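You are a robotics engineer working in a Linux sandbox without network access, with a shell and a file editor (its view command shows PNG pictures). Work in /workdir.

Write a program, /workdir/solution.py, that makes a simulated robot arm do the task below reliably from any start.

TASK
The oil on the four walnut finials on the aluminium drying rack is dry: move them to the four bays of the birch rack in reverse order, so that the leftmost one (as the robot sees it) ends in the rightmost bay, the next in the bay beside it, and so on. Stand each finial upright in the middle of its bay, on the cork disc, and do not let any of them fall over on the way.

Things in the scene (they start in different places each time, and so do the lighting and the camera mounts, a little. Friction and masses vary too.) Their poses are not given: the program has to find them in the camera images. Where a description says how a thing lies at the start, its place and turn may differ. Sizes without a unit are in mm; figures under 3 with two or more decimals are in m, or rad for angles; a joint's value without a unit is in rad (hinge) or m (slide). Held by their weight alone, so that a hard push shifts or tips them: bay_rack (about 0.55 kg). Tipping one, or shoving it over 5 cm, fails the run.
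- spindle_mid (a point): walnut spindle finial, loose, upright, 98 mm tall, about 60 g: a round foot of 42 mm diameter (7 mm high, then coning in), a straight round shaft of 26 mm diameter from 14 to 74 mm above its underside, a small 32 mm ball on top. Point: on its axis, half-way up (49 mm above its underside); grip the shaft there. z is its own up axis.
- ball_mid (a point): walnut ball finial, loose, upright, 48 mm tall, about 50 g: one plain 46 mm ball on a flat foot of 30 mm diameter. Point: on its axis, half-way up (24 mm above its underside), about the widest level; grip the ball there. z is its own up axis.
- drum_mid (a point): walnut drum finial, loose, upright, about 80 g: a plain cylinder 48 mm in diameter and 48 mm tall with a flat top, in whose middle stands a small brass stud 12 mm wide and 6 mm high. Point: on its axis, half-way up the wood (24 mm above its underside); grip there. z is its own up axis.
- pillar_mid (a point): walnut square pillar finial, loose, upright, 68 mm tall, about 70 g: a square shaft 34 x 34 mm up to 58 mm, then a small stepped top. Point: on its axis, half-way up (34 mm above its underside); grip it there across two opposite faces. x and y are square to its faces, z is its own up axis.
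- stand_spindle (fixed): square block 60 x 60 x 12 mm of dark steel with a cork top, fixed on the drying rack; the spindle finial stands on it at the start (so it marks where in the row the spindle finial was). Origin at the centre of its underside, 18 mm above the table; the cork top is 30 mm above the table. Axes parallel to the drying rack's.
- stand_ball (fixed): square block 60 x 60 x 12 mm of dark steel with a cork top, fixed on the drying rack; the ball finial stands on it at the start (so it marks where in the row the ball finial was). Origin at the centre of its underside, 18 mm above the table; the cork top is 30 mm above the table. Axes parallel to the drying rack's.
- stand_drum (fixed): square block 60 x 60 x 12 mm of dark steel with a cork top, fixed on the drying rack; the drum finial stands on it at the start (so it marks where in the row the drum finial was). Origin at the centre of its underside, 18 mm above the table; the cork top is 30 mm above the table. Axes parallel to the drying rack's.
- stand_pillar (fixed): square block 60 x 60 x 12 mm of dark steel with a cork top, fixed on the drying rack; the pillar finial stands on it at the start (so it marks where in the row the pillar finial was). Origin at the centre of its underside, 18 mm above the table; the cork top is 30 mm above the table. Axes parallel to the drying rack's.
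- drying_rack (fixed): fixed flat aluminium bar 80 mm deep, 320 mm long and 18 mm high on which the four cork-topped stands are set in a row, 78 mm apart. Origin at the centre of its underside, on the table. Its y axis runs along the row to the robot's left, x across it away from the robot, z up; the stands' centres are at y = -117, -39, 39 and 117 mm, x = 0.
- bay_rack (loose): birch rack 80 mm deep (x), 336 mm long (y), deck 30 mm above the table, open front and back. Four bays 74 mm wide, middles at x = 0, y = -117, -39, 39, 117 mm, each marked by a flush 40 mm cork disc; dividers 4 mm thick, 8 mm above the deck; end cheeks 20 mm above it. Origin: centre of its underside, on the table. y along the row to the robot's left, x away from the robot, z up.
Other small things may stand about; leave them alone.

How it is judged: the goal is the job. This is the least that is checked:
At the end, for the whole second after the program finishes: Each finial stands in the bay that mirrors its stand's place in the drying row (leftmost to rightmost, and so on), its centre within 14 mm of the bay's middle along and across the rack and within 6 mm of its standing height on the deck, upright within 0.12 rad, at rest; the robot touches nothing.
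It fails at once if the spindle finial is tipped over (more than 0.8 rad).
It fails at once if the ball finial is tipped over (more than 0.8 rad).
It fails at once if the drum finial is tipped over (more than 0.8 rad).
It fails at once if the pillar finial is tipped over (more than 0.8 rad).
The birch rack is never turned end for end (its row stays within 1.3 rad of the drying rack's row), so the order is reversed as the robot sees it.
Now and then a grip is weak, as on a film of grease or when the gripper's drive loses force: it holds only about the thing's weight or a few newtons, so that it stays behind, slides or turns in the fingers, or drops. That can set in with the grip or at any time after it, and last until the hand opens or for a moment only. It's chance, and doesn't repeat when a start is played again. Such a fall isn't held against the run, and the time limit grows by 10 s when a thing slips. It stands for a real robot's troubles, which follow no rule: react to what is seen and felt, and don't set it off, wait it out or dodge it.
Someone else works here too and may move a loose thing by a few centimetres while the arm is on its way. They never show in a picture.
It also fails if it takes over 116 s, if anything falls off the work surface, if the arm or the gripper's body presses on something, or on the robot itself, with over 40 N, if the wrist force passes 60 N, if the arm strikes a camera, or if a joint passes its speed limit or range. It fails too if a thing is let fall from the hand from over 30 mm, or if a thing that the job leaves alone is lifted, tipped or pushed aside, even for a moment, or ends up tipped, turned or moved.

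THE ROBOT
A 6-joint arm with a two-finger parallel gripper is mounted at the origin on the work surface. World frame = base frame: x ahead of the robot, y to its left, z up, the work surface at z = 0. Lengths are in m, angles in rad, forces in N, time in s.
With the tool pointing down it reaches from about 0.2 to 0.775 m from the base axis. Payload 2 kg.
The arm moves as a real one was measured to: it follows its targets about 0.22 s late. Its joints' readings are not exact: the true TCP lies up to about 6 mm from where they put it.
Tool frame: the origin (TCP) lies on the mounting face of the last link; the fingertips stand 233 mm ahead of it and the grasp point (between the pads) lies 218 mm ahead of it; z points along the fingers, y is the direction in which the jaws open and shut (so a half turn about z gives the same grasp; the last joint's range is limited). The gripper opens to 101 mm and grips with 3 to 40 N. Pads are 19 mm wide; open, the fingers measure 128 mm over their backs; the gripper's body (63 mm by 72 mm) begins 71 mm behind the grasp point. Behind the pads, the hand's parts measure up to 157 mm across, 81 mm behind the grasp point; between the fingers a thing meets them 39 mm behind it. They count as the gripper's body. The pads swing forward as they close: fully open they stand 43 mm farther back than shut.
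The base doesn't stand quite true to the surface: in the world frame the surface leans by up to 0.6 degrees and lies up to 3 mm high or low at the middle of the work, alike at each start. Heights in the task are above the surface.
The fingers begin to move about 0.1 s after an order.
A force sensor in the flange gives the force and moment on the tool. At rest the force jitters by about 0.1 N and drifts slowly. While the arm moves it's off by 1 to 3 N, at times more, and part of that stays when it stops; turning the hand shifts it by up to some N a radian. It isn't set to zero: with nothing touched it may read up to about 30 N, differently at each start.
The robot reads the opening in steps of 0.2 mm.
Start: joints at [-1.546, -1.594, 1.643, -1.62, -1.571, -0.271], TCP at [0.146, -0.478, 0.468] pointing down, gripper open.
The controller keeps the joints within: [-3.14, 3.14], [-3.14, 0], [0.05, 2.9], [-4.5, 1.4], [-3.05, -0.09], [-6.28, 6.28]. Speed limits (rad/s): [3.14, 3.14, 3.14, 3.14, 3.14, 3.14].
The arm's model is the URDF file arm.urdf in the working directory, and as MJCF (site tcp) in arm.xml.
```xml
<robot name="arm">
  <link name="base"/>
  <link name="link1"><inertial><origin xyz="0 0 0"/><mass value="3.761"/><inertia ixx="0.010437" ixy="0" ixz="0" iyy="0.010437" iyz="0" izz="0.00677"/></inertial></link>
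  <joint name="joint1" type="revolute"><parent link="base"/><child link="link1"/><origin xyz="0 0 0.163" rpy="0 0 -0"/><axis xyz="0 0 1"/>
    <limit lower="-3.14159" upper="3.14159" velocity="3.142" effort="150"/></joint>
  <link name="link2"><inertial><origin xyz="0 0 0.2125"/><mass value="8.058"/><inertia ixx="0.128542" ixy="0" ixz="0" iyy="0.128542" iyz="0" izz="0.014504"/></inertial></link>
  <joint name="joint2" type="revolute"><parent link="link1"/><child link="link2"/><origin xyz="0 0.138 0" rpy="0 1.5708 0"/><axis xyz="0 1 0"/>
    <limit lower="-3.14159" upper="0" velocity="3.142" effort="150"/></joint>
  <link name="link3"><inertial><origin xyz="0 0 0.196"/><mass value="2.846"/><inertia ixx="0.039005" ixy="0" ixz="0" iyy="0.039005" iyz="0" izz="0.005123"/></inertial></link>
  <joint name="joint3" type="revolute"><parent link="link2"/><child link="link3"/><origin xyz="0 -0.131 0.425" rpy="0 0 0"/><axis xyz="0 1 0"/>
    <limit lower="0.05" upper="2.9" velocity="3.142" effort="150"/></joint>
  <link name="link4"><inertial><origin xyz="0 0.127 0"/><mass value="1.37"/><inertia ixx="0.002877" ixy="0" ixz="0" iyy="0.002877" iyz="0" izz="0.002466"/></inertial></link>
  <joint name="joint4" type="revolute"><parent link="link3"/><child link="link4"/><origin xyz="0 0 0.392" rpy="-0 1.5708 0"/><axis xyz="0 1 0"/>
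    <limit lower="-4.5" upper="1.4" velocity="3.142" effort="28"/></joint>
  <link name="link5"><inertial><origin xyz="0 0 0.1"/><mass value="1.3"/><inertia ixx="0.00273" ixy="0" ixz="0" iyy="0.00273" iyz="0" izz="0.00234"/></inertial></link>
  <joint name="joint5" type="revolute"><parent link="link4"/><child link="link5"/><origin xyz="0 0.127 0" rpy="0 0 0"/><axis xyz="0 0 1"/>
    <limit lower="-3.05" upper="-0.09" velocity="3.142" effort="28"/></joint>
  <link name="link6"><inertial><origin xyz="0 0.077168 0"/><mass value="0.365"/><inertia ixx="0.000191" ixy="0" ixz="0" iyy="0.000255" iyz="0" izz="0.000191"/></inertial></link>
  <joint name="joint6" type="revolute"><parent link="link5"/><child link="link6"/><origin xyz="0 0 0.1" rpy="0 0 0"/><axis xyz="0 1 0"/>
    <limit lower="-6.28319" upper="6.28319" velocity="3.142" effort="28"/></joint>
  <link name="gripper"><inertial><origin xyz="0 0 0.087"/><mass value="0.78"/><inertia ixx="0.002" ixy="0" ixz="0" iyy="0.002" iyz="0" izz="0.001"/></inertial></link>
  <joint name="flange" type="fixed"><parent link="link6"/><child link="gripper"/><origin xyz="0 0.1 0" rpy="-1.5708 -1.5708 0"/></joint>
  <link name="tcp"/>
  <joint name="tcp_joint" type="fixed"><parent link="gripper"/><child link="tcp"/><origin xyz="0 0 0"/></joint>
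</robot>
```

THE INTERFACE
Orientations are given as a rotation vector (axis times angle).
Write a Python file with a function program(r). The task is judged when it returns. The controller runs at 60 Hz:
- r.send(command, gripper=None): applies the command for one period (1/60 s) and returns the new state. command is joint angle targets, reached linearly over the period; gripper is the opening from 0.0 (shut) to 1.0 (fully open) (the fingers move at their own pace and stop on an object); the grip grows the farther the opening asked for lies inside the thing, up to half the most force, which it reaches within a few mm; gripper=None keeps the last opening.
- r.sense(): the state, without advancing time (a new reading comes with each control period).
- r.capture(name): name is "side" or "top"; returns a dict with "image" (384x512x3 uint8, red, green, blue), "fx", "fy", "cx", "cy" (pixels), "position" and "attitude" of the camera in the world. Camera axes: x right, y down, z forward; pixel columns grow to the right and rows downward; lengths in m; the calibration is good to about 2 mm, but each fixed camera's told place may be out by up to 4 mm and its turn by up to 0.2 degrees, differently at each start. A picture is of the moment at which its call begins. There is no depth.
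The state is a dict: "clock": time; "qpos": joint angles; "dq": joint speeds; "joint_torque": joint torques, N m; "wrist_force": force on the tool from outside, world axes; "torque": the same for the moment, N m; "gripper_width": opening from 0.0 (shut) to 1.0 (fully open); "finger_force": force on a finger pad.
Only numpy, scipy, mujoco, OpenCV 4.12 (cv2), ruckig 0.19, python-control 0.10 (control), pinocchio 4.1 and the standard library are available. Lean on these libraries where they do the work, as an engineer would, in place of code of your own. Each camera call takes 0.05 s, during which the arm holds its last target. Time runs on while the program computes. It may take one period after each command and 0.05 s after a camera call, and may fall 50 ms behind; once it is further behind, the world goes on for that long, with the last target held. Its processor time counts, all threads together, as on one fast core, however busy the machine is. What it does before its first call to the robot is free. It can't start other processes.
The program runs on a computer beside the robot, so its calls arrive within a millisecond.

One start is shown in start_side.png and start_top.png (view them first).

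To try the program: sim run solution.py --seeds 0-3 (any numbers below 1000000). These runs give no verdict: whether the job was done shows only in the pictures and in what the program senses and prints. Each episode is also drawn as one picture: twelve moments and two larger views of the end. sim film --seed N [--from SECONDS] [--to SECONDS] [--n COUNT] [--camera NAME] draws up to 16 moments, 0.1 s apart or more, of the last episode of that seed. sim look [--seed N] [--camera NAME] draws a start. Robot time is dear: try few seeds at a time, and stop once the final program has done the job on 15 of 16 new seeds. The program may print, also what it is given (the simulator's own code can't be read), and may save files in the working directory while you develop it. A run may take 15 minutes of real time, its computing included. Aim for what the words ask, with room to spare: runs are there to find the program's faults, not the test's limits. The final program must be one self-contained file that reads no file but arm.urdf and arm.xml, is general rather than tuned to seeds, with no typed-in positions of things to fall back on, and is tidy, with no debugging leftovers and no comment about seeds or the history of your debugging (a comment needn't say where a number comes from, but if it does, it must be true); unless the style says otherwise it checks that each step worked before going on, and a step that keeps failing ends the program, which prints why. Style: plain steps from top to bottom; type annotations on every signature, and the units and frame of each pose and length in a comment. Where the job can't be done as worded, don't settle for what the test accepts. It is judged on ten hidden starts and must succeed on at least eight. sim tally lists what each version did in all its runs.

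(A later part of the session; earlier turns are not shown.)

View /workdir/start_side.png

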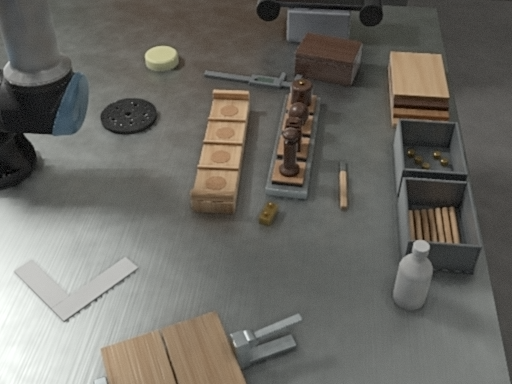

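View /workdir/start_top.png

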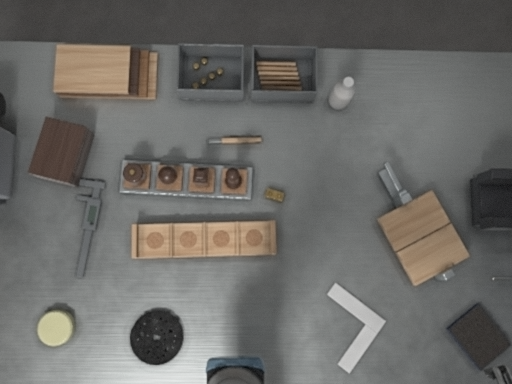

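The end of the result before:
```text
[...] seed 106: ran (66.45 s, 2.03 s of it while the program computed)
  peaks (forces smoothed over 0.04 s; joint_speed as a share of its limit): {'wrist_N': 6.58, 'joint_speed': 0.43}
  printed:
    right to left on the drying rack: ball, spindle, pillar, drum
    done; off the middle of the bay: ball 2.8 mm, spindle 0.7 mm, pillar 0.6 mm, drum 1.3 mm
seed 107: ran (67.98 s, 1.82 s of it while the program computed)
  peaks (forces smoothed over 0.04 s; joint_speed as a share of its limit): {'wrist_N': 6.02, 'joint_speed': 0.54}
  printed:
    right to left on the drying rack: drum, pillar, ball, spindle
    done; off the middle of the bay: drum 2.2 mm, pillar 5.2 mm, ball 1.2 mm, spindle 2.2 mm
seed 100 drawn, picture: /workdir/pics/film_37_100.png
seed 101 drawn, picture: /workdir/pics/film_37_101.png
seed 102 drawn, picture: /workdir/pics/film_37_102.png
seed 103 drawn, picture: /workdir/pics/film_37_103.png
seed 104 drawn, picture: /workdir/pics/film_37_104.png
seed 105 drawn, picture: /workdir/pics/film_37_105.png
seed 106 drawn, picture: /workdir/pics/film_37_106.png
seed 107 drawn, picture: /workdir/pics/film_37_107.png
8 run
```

```bash
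cd /workdir; cat > ends.py <<'E'
import cv2,numpy as np,sys,glob
ims=[]
for f in sys.argv[1:]:
    im=cv2.imread(f); h=im.shape[0]-450
    a=im[h+110:h+340,130:470]; b=im[h+70:h+350,740:1080]; s=im[20:200,70:240]
    row=np.hstack([cv2.resize(s,None,fx=420/180,fy=420/180,interpolation=cv2.INTER_CUBIC)[:420],cv2.resize(a,(620,420),interpolation=cv2.INTER_CUBIC),cv2.resize(b,(510,420),interpolation=cv2.INTER_CUBIC)])
    row=(255*(row/255.)**.7).astype(np.uint8); cv2.putText(row,f[-7:-4],(5,25),0,.9,(0,255,255),2); ims.append(row)
cv2.imwrite("m.png",np.vstack(ims[:4])); cv2.imwrite("m2.png",np.vstack(ims[4:]))
E
python3 ends.py pics/film_37_10?.png; sim film --seed 104 --from 14 --to 23 --n 12 --camera side
```

View /workdir/m.png

View /workdir/m2.png

```text
picture: /workdir/pics/part_0_104.png
```

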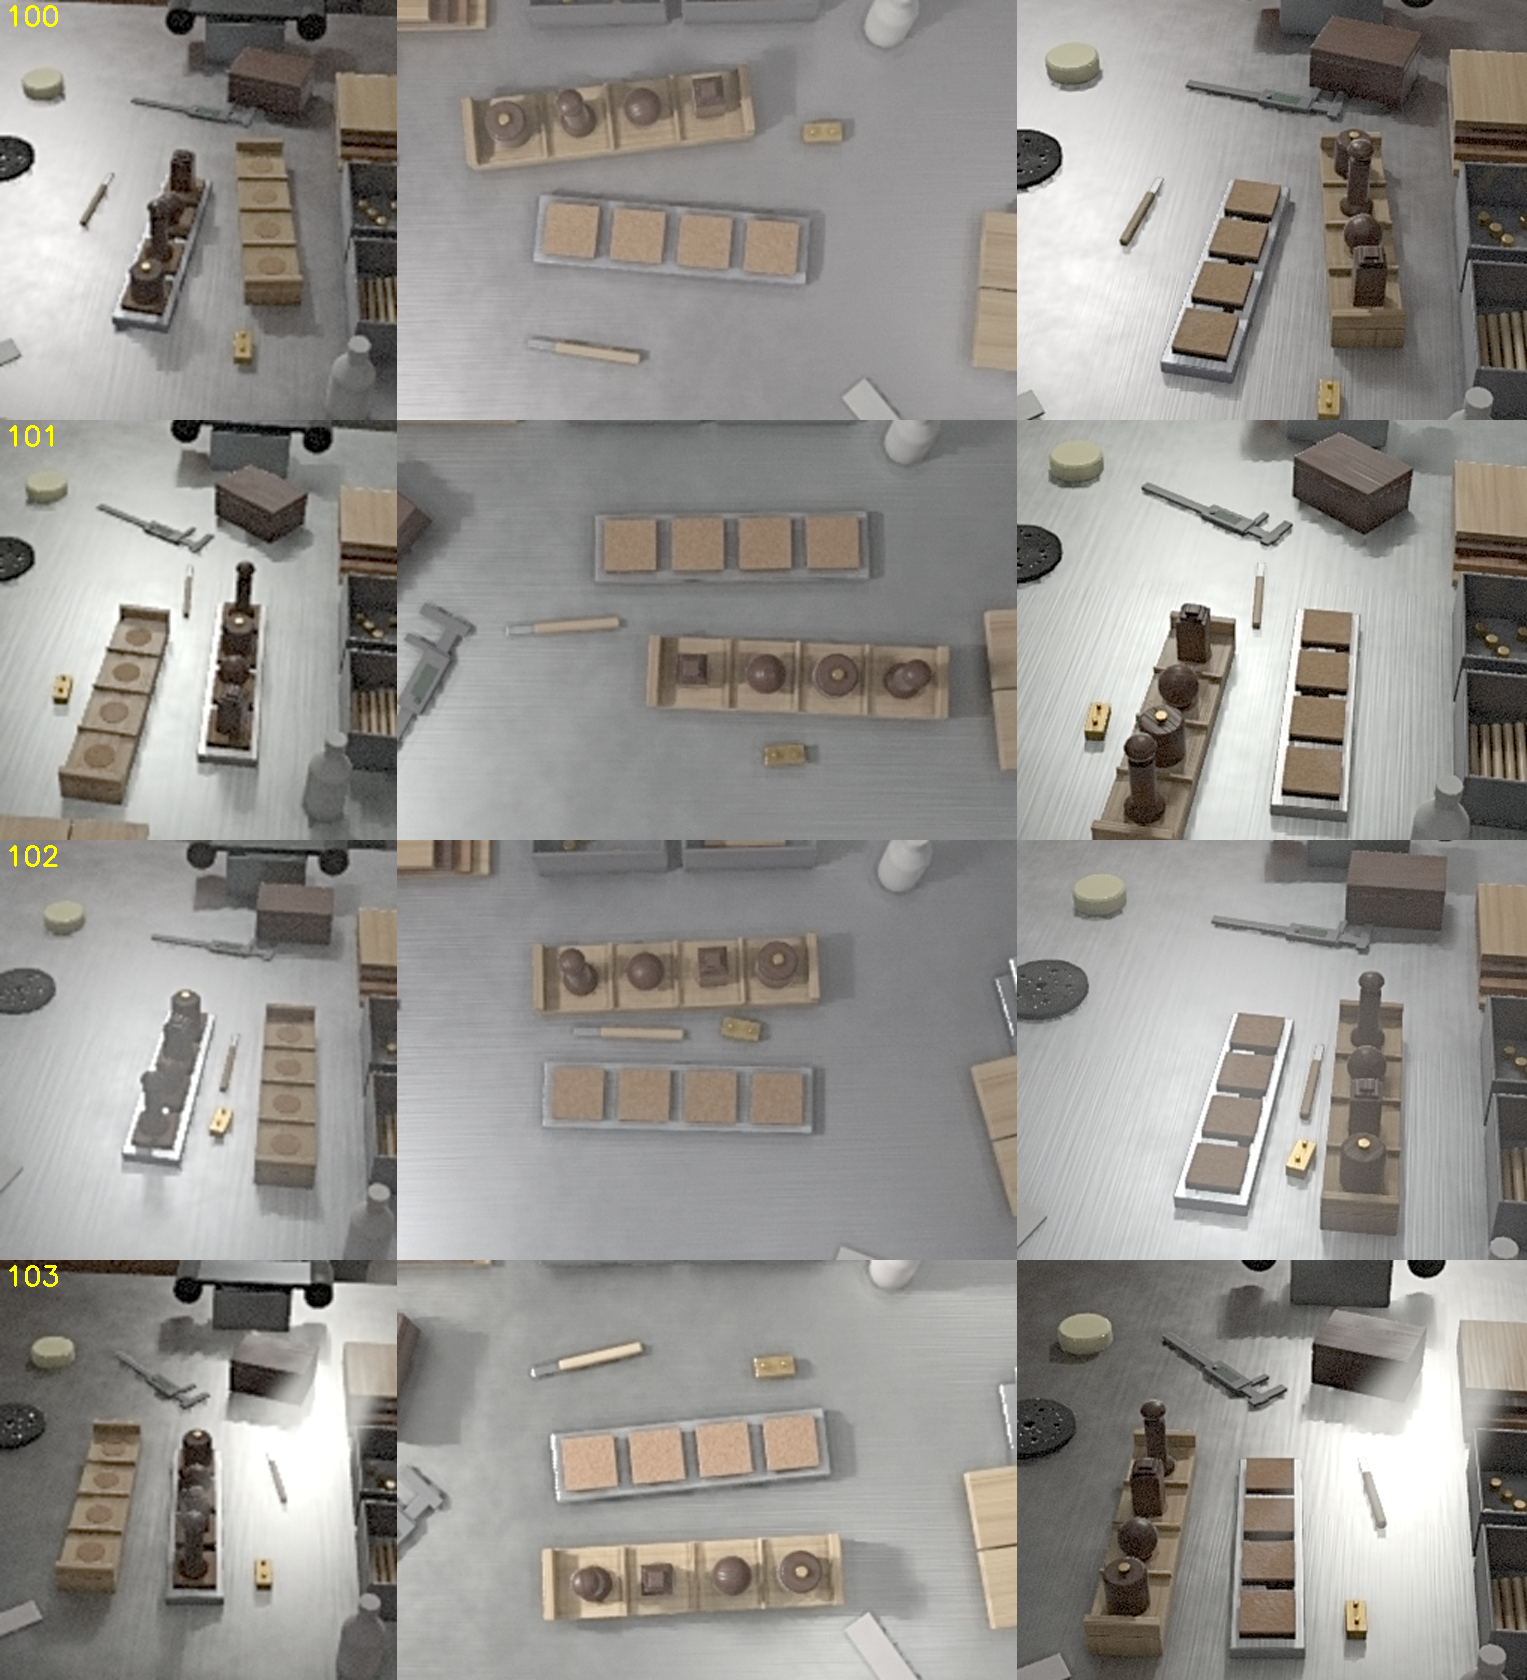

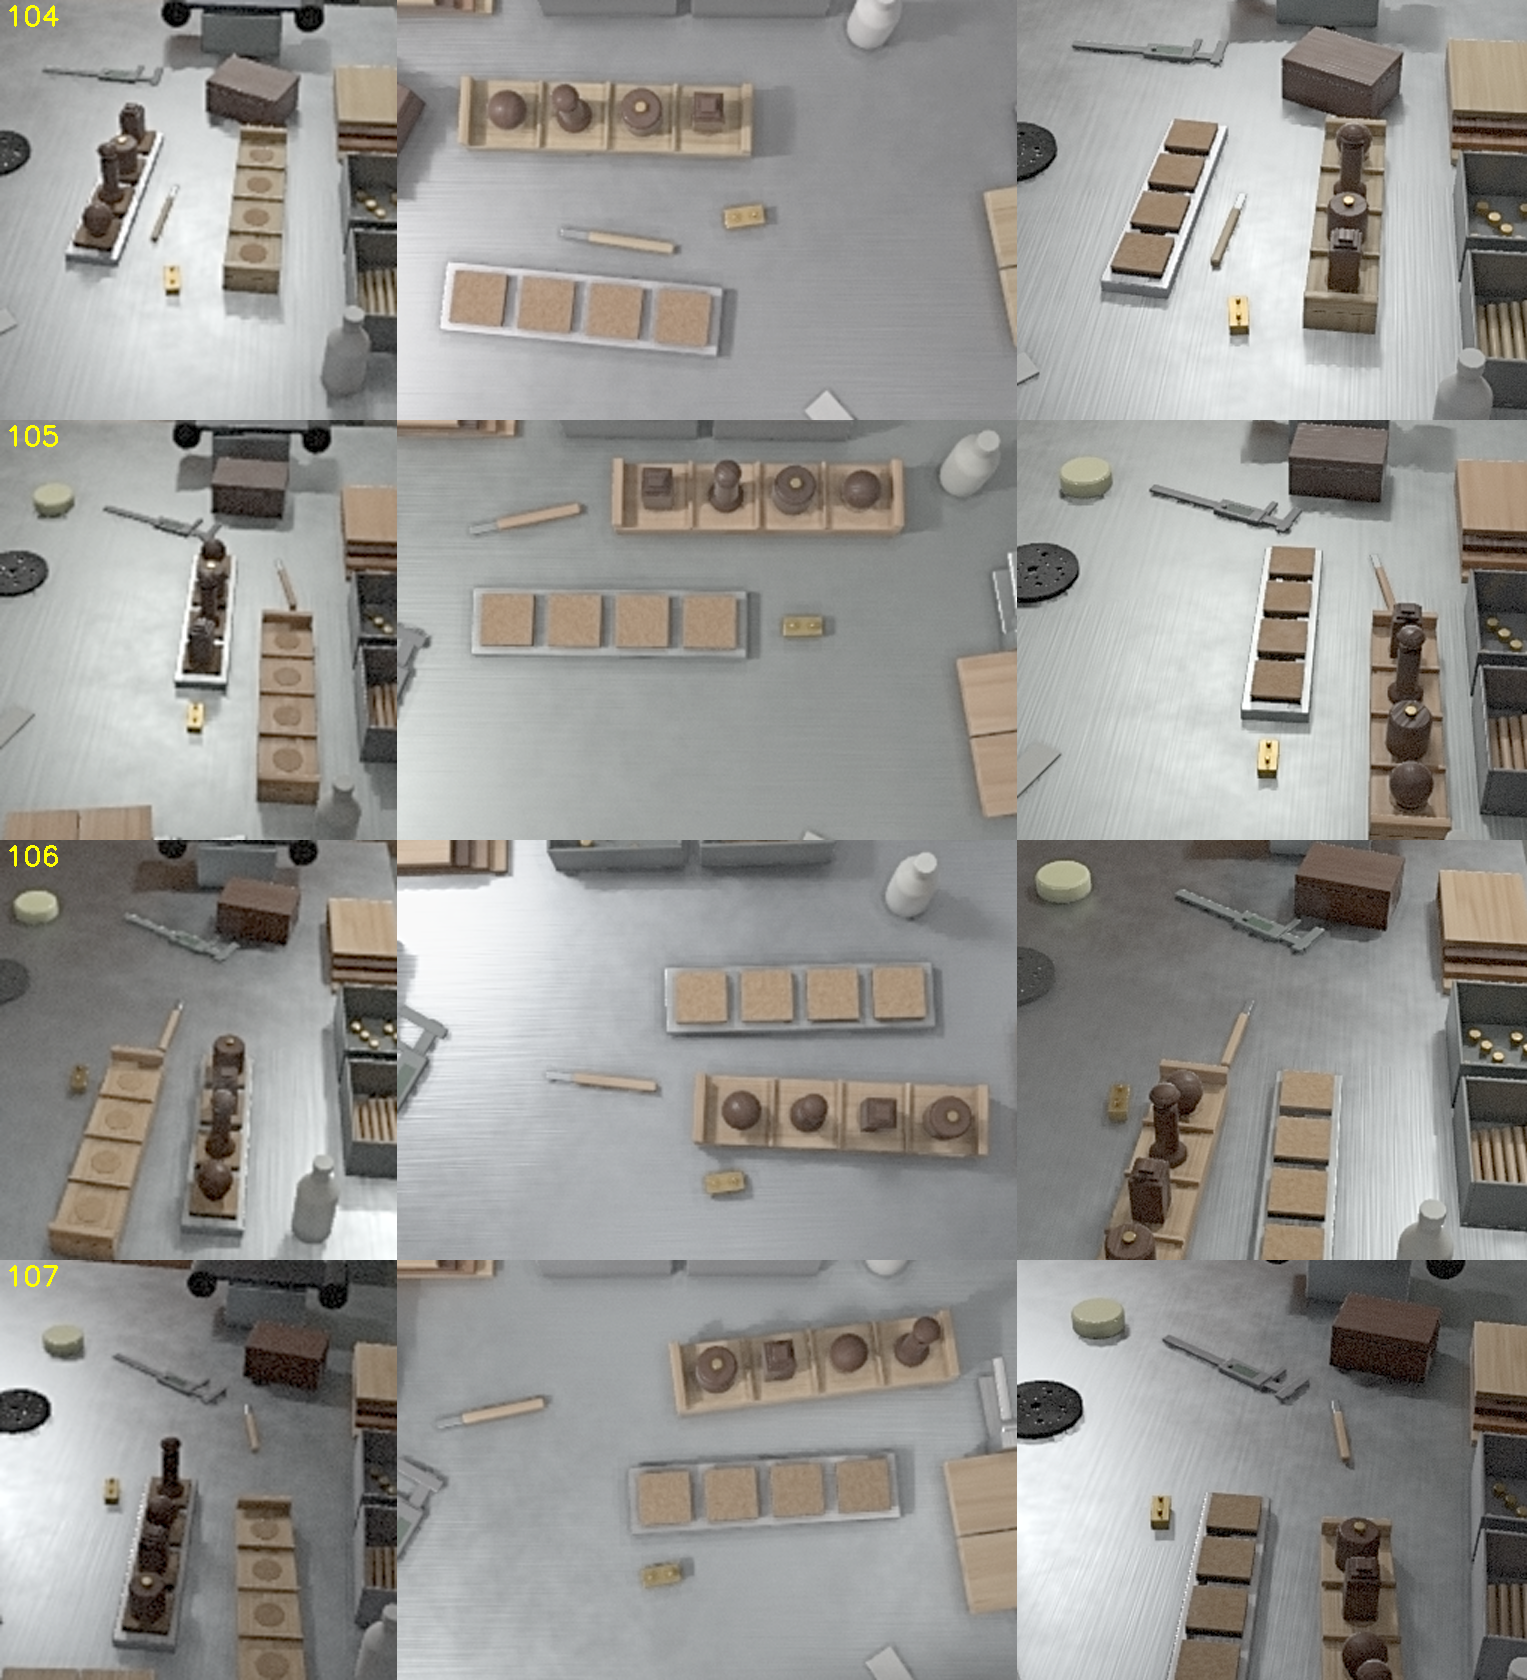

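```bash
cd /workdir; sim film --seed 105 --from 58 --to 66 --n 6 --camera side; sim film --seed 105 --from 0 --to 68 --n 2 --camera top; sim film --seed 104 --from 15.5 --to 36 --n 12 --camera top; ls pics | grep part
```

View /workdir/pics/part_0_104.png

```text
picture: /workdir/pics/part_1_105.png
picture: /workdir/pics/part_2_105.png
picture: /workdir/pics/part_3_104.png
part_0_104.png
part_1_105.png
part_2_105.png
part_3_104.png
```

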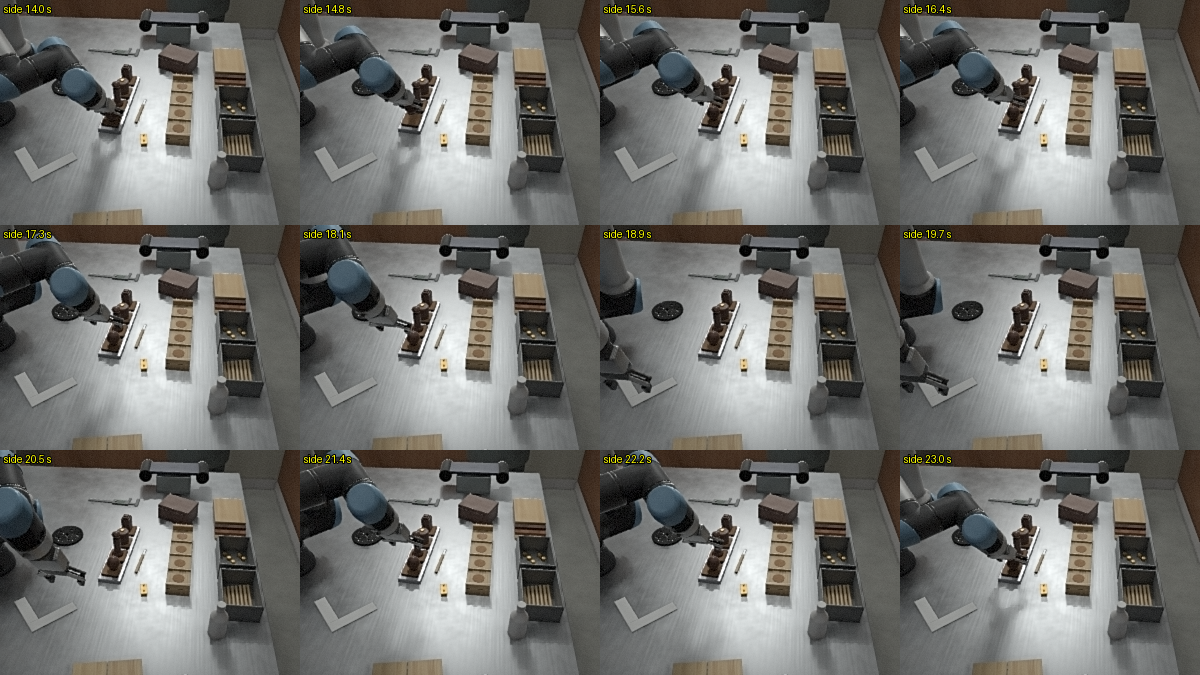

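View /workdir/pics/part_1_105.png

View /workdir/pics/part_2_105.png

```bash
cd /workdir; python3 -c "
import cv2,numpy as np
im=cv2.imread('pics/film_37_104.png'); h=im.shape[0]-450
a=cv2.resize(im[h+140:h+205,160:260],None,fx=9,fy=9,interpolation=cv2.INTER_CUBIC); print(im.shape)
cv2.imwrite('m.png',a)"
```

View /workdir/m.png

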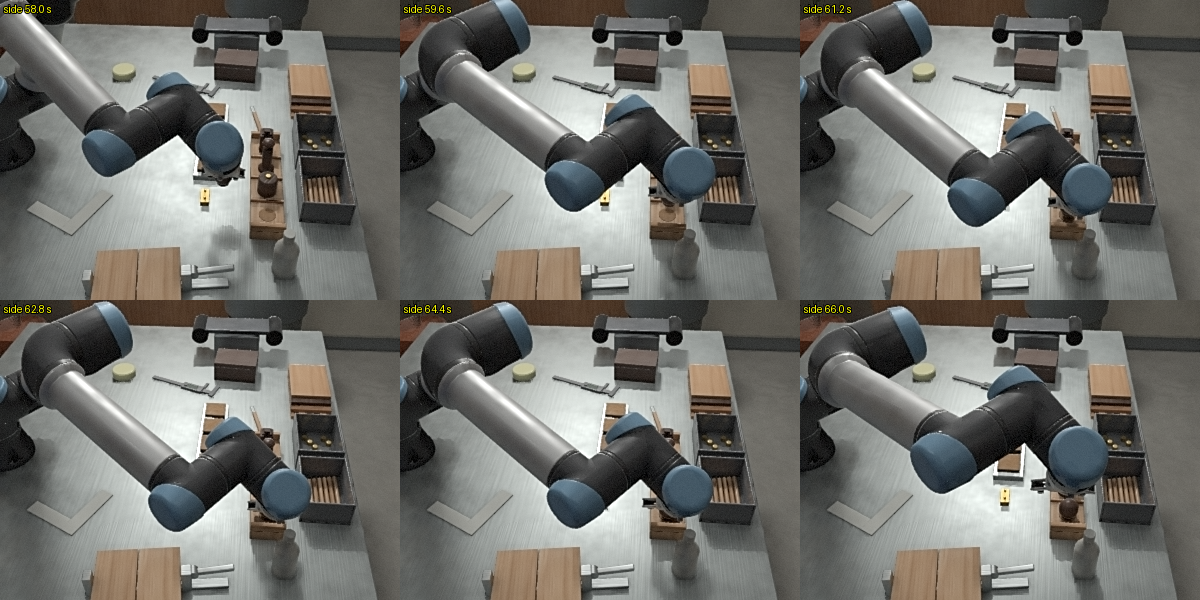

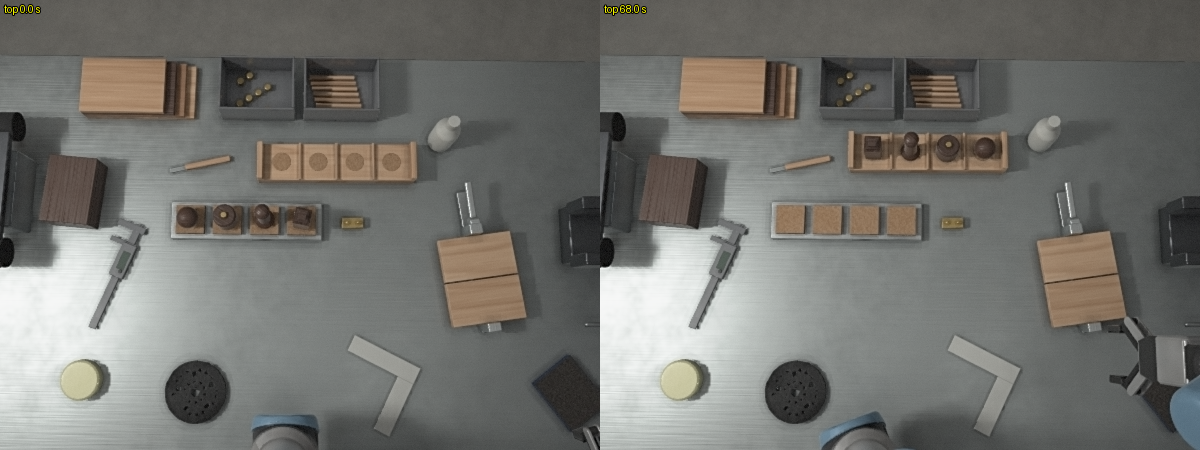

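```text
(1125, 1200, 3)
```

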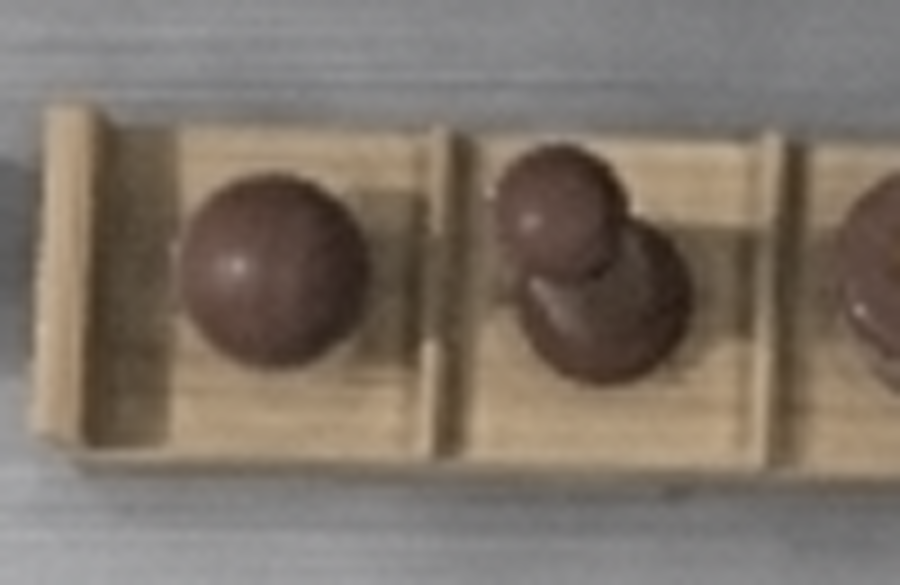

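```bash
cd /workdir; sim run solution.py --seeds 108-115 | tee o2.txt | grep -v drawn; python3 ends.py $(grep -o "/workdir/pics/[a-z_0-9]*.png" o2.txt)
```

View /workdir/m.png

View /workdir/m2.png

```text
seed 108: ran (70.4 s, 2.5 s of it while the program computed)
  peaks (forces smoothed over 0.04 s; joint_speed as a share of its limit): {'wrist_N': 6.05, 'joint_speed': 0.57}; upsets: ['bay_rack was moved 27 mm at 3.2 s']
  printed:
    right to left on the drying rack: spindle, pillar, drum, ball
    the birch rack has been moved
    done; off the middle of the bay: spindle 1.1 mm, pillar 3.6 mm, drum 1.1 mm, ball 0.9 mm
seed 109: ran (68.23 s, 2.09 s of it while the program computed)
  peaks (forces smoothed over 0.04 s; joint_speed as a share of its limit): {'wrist_N': 8.54, 'joint_speed': 0.42}
  printed:
    right to left on the drying rack: drum, ball, spindle, pillar
    done; off the middle of the bay: drum 1.9 mm, ball 2.6 mm, spindle 1.3 mm, pillar 0.6 mm
seed 110: ran (67.28 s, 2.12 s of it while the program computed)
  peaks (forces smoothed over 0.04 s; joint_speed as a share of its limit): {'wrist_N': 9.51, 'joint_speed': 0.32}
  printed:
    right to left on the drying rack: spindle, ball, drum, pillar
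    done; off the middle of the bay: spindle 3.1 mm, ball 1.6 mm, drum 1.3 mm, pillar 2.7 mm
seed 111: ran (71.69 s, 2.14 s of it while the program computed)
  peaks (forces smoothed over 0.04 s; joint_speed as a share of its limit): {'wrist_N': 5.16, 'joint_speed': 0.53}
  printed:
    right to left on the drying rack: drum, ball, pillar, spindle
    the grip on the spindle finial is weak; gripping again
    done; off the middle of the bay: drum 1.5 mm, ball 1.5 mm, pillar 2.8 mm, spindle 1.0 mm
seed 112: ran (70.08 s, 1.73 s of it while the program computed)
  peaks (forces smoothed over 0.04 s; joint_speed as a share of its limit): {'wrist_N': 4.67, 'joint_speed': 0.39}
  printed:
    right to left on the drying rack: drum, pillar, spindle, ball
    the grip on the spindle finial is weak; gripping again
    done; off the middle of the bay: drum 1.8 mm, pillar 1.4 mm, spindle 0.7 mm, ball 1.4 mm
seed 113: ran (69.1 s, 1.78 s of it while the program computed)
  peaks (forces smoothed over 0.04 s; joint_speed as a share of its limit): {'wrist_N': 6.33, 'joint_speed': 0.31}
  printed:
    right to left on the drying rack: ball, drum, pillar, spindle
    done; off the middle of the bay: ball 2.3 mm, drum 2.3 mm, pillar 2.3 mm, spindle 1.7 mm
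seed 114: ran (69.76 s, 1.86 s of it while the program computed)
  peaks (forces smoothed over 0.04 s; joint_speed as a share of its limit): {'wrist_N': 9.67, 'joint_speed': 0.43}
  printed:
    right to left on the drying rack: drum, ball, pillar, spindle
    the grip on the ball finial is weak; gripping again
    done; off the middle of the bay: drum 2.1 mm, ball 2.3 mm, pillar 1.7 mm, spindle 2.7 mm
seed 115: ran (67.23 s, 1.77 s of it while the program computed)
  peaks (forces smoothed over 0.04 s; joint_speed as a share of its limit): {'wrist_N': 18.62, 'joint_speed': 0.44}
  printed:
    right to left on the drying rack: pillar, ball, spindle, drum
    done; off the middle of the bay: pillar 2.2 mm, ball 0.6 mm, spindle 3.0 mm, drum 1.3 mm
8 run
```

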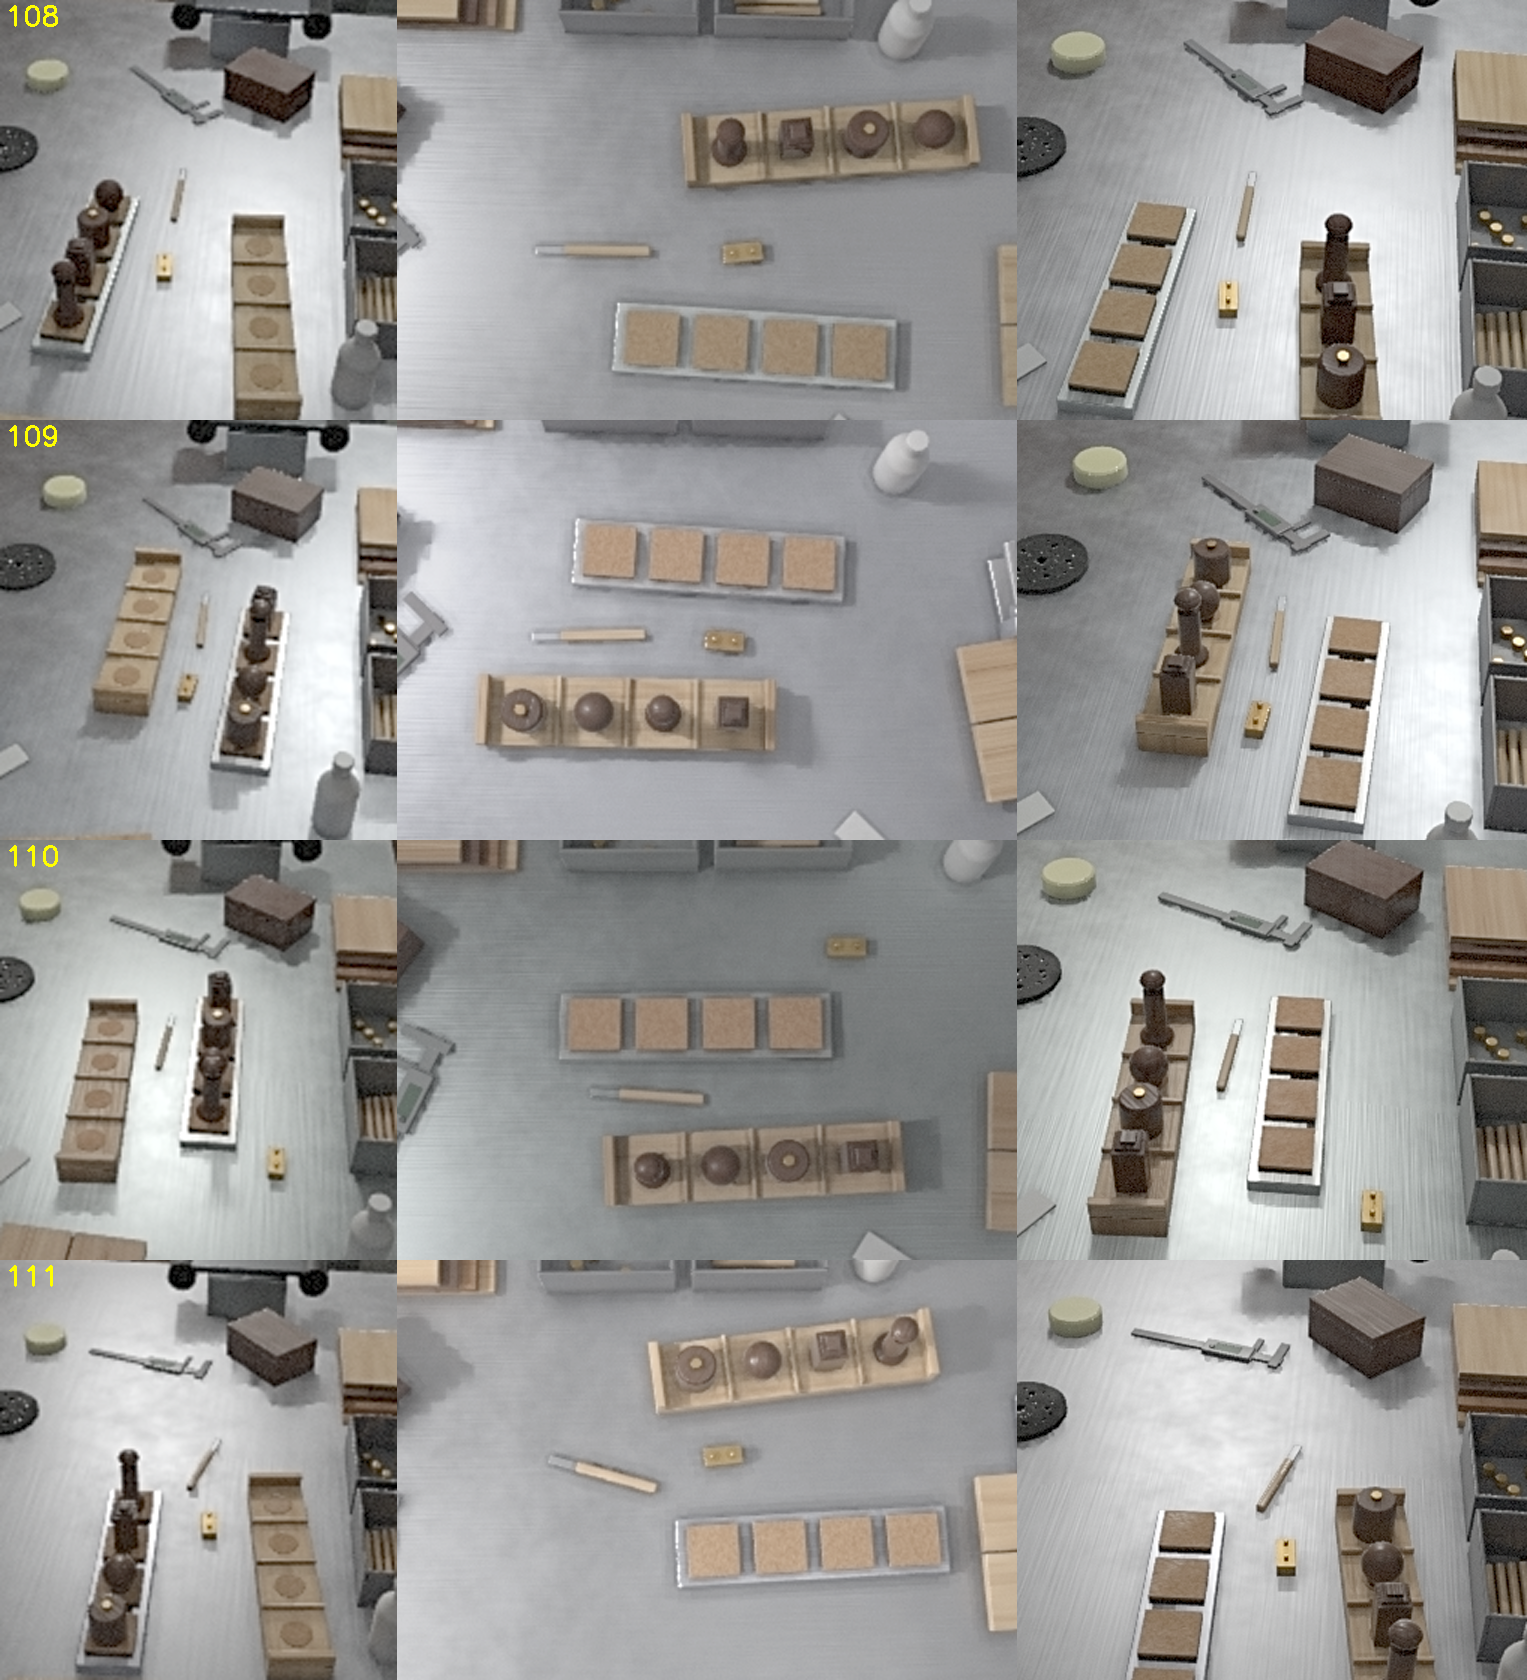

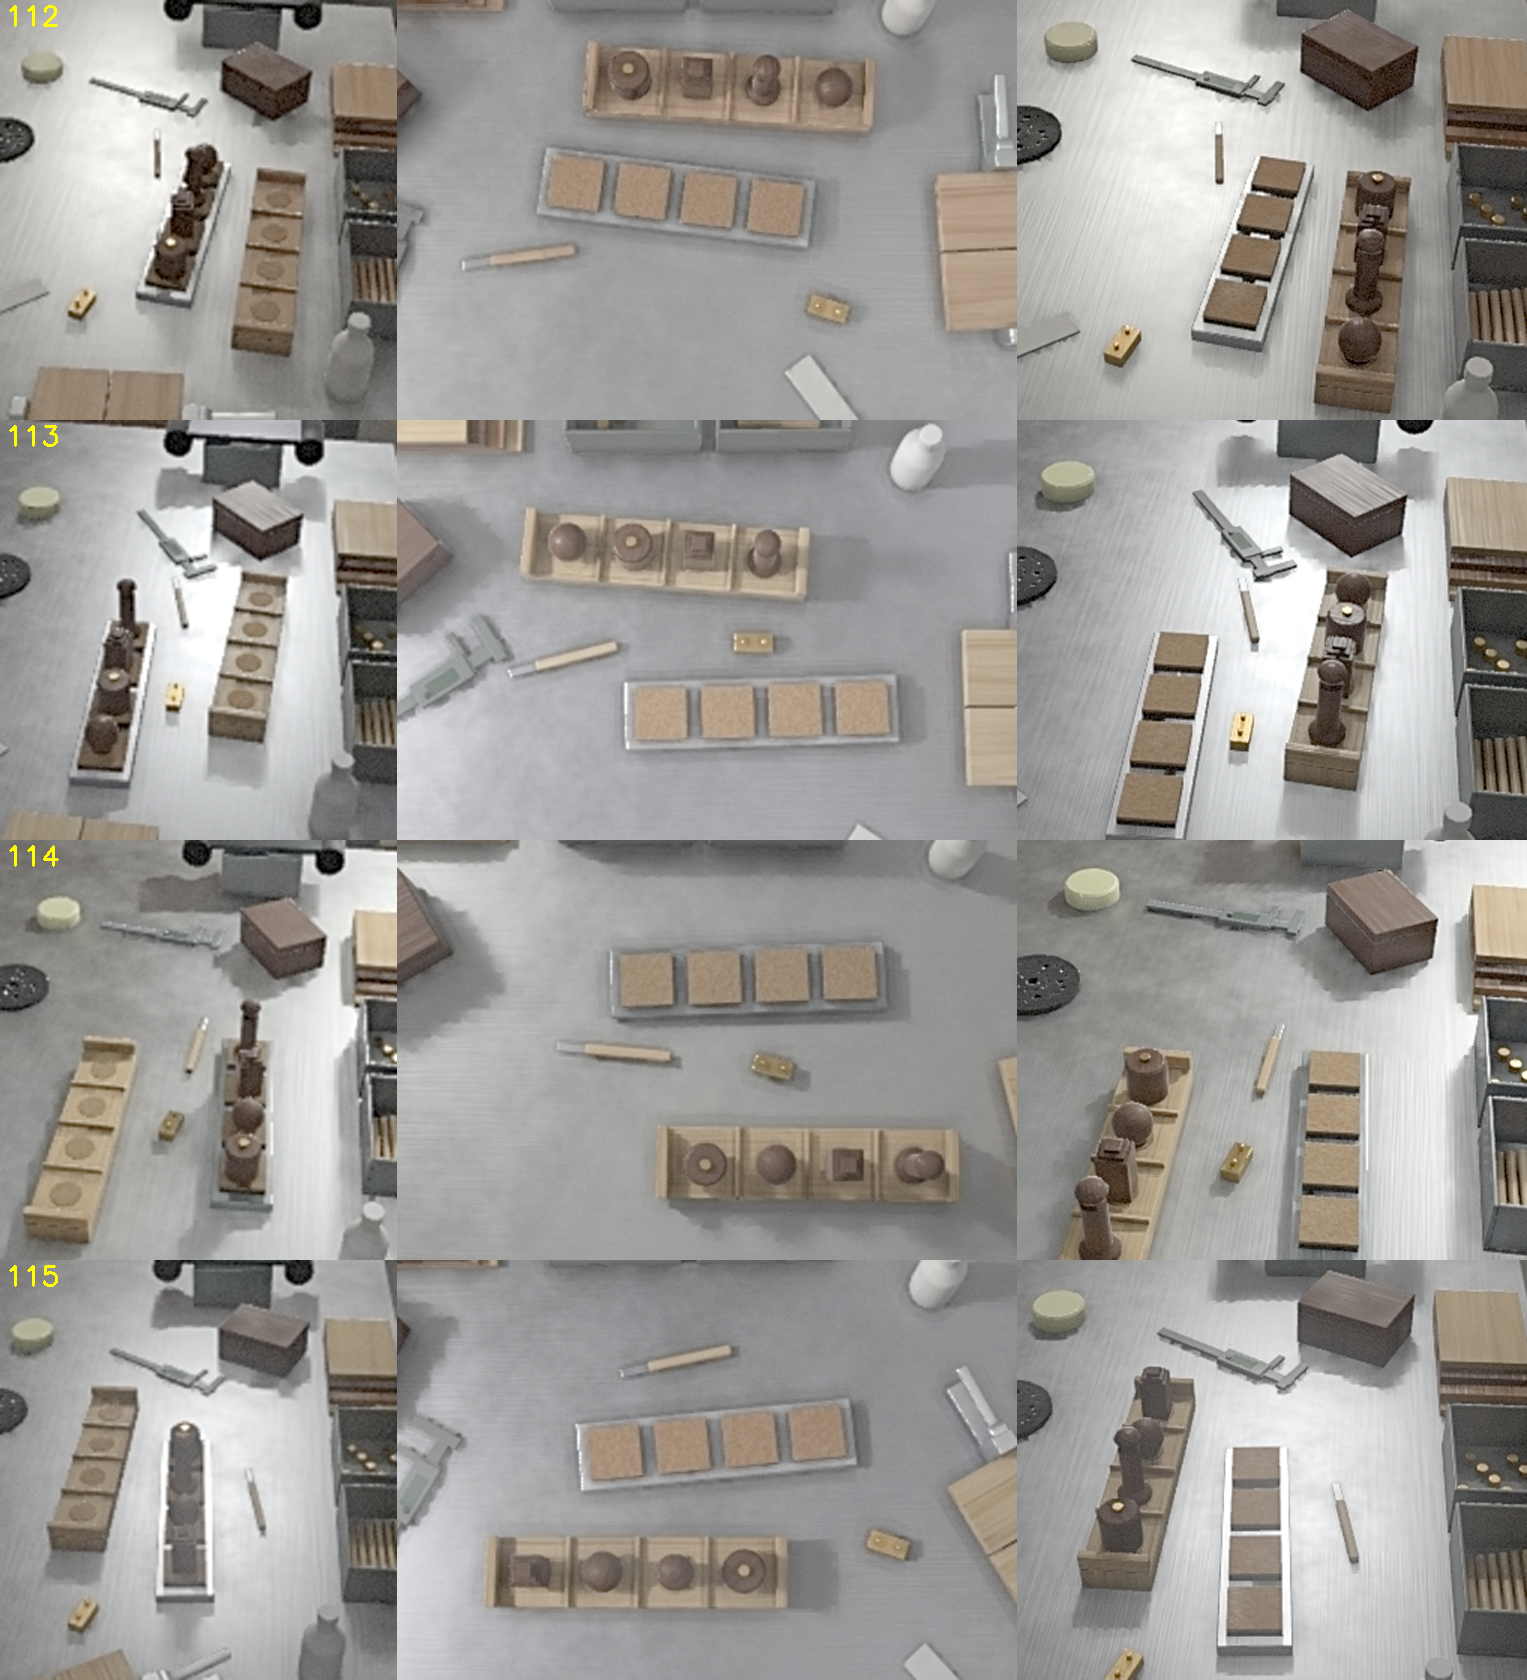

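```bash
cd /workdir; sim tally | cut -c1-220; mkdir -p scratch; for f in *.py *.txt m*.png prof data __pycache__; do [ "$f" != solution.py ] && mv "$f" scratch/; done; ls; python3 -B - <<'E'
import ast
t=ast.parse(open("solution.py").read())
print([f.name for f in ast.walk(t) if isinstance(f,ast.FunctionDef) and (f.returns is None or any(a.annotation is None and a.arg!="self" for a in f.args.args))])
E
grep -n -i "seed\|debug\|open(" solution.py
```

```text
version 1, grab.py: 2 runs, on seeds 0-1; peak wrist force 0 N, highest fall 0 mm, largest shift of a thing to be left alone 0 mm
version 2, grab.py: 12 runs, on seeds 2-13; peak wrist force 0 N, highest fall 0 mm, largest shift of a thing to be left alone 0 mm
version 3, ex1.py: 1 runs, on seeds 0; peak wrist force 45 N, highest fall 0 mm, largest shift of a thing to be left alone 0 mm
version 4, dev.py: 6 runs, on seeds 0-3; peak wrist force 7 N, highest fall 0 mm, largest shift of a thing to be left alone 0 mm
version 5, drop.py: 1 runs, on seeds 3; peak wrist force 33 N, highest fall 7 mm, largest shift of a thing to be left alone 14 mm
version 6, drop.py: 1 runs, on seeds 3; peak wrist force 8 N, highest fall 15 mm, largest shift of a thing to be left alone 24 mm
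version 7, dev.py: 6 runs, on seeds 20-25; peak wrist force 10 N, highest fall 0 mm, largest shift of a thing to be left alone 0 mm
version 8, solution.py as it stands: 16 runs, on seeds 100-115; peak wrist force 19 N, highest fall 16 mm, largest shift of a thing to be left alone 0 mm
arm.urdf
arm.xml
pics
scratch
solution.py
start_side.png
start_top.png
[]
mv: cannot stat '__pycache__': No such file or directory
```

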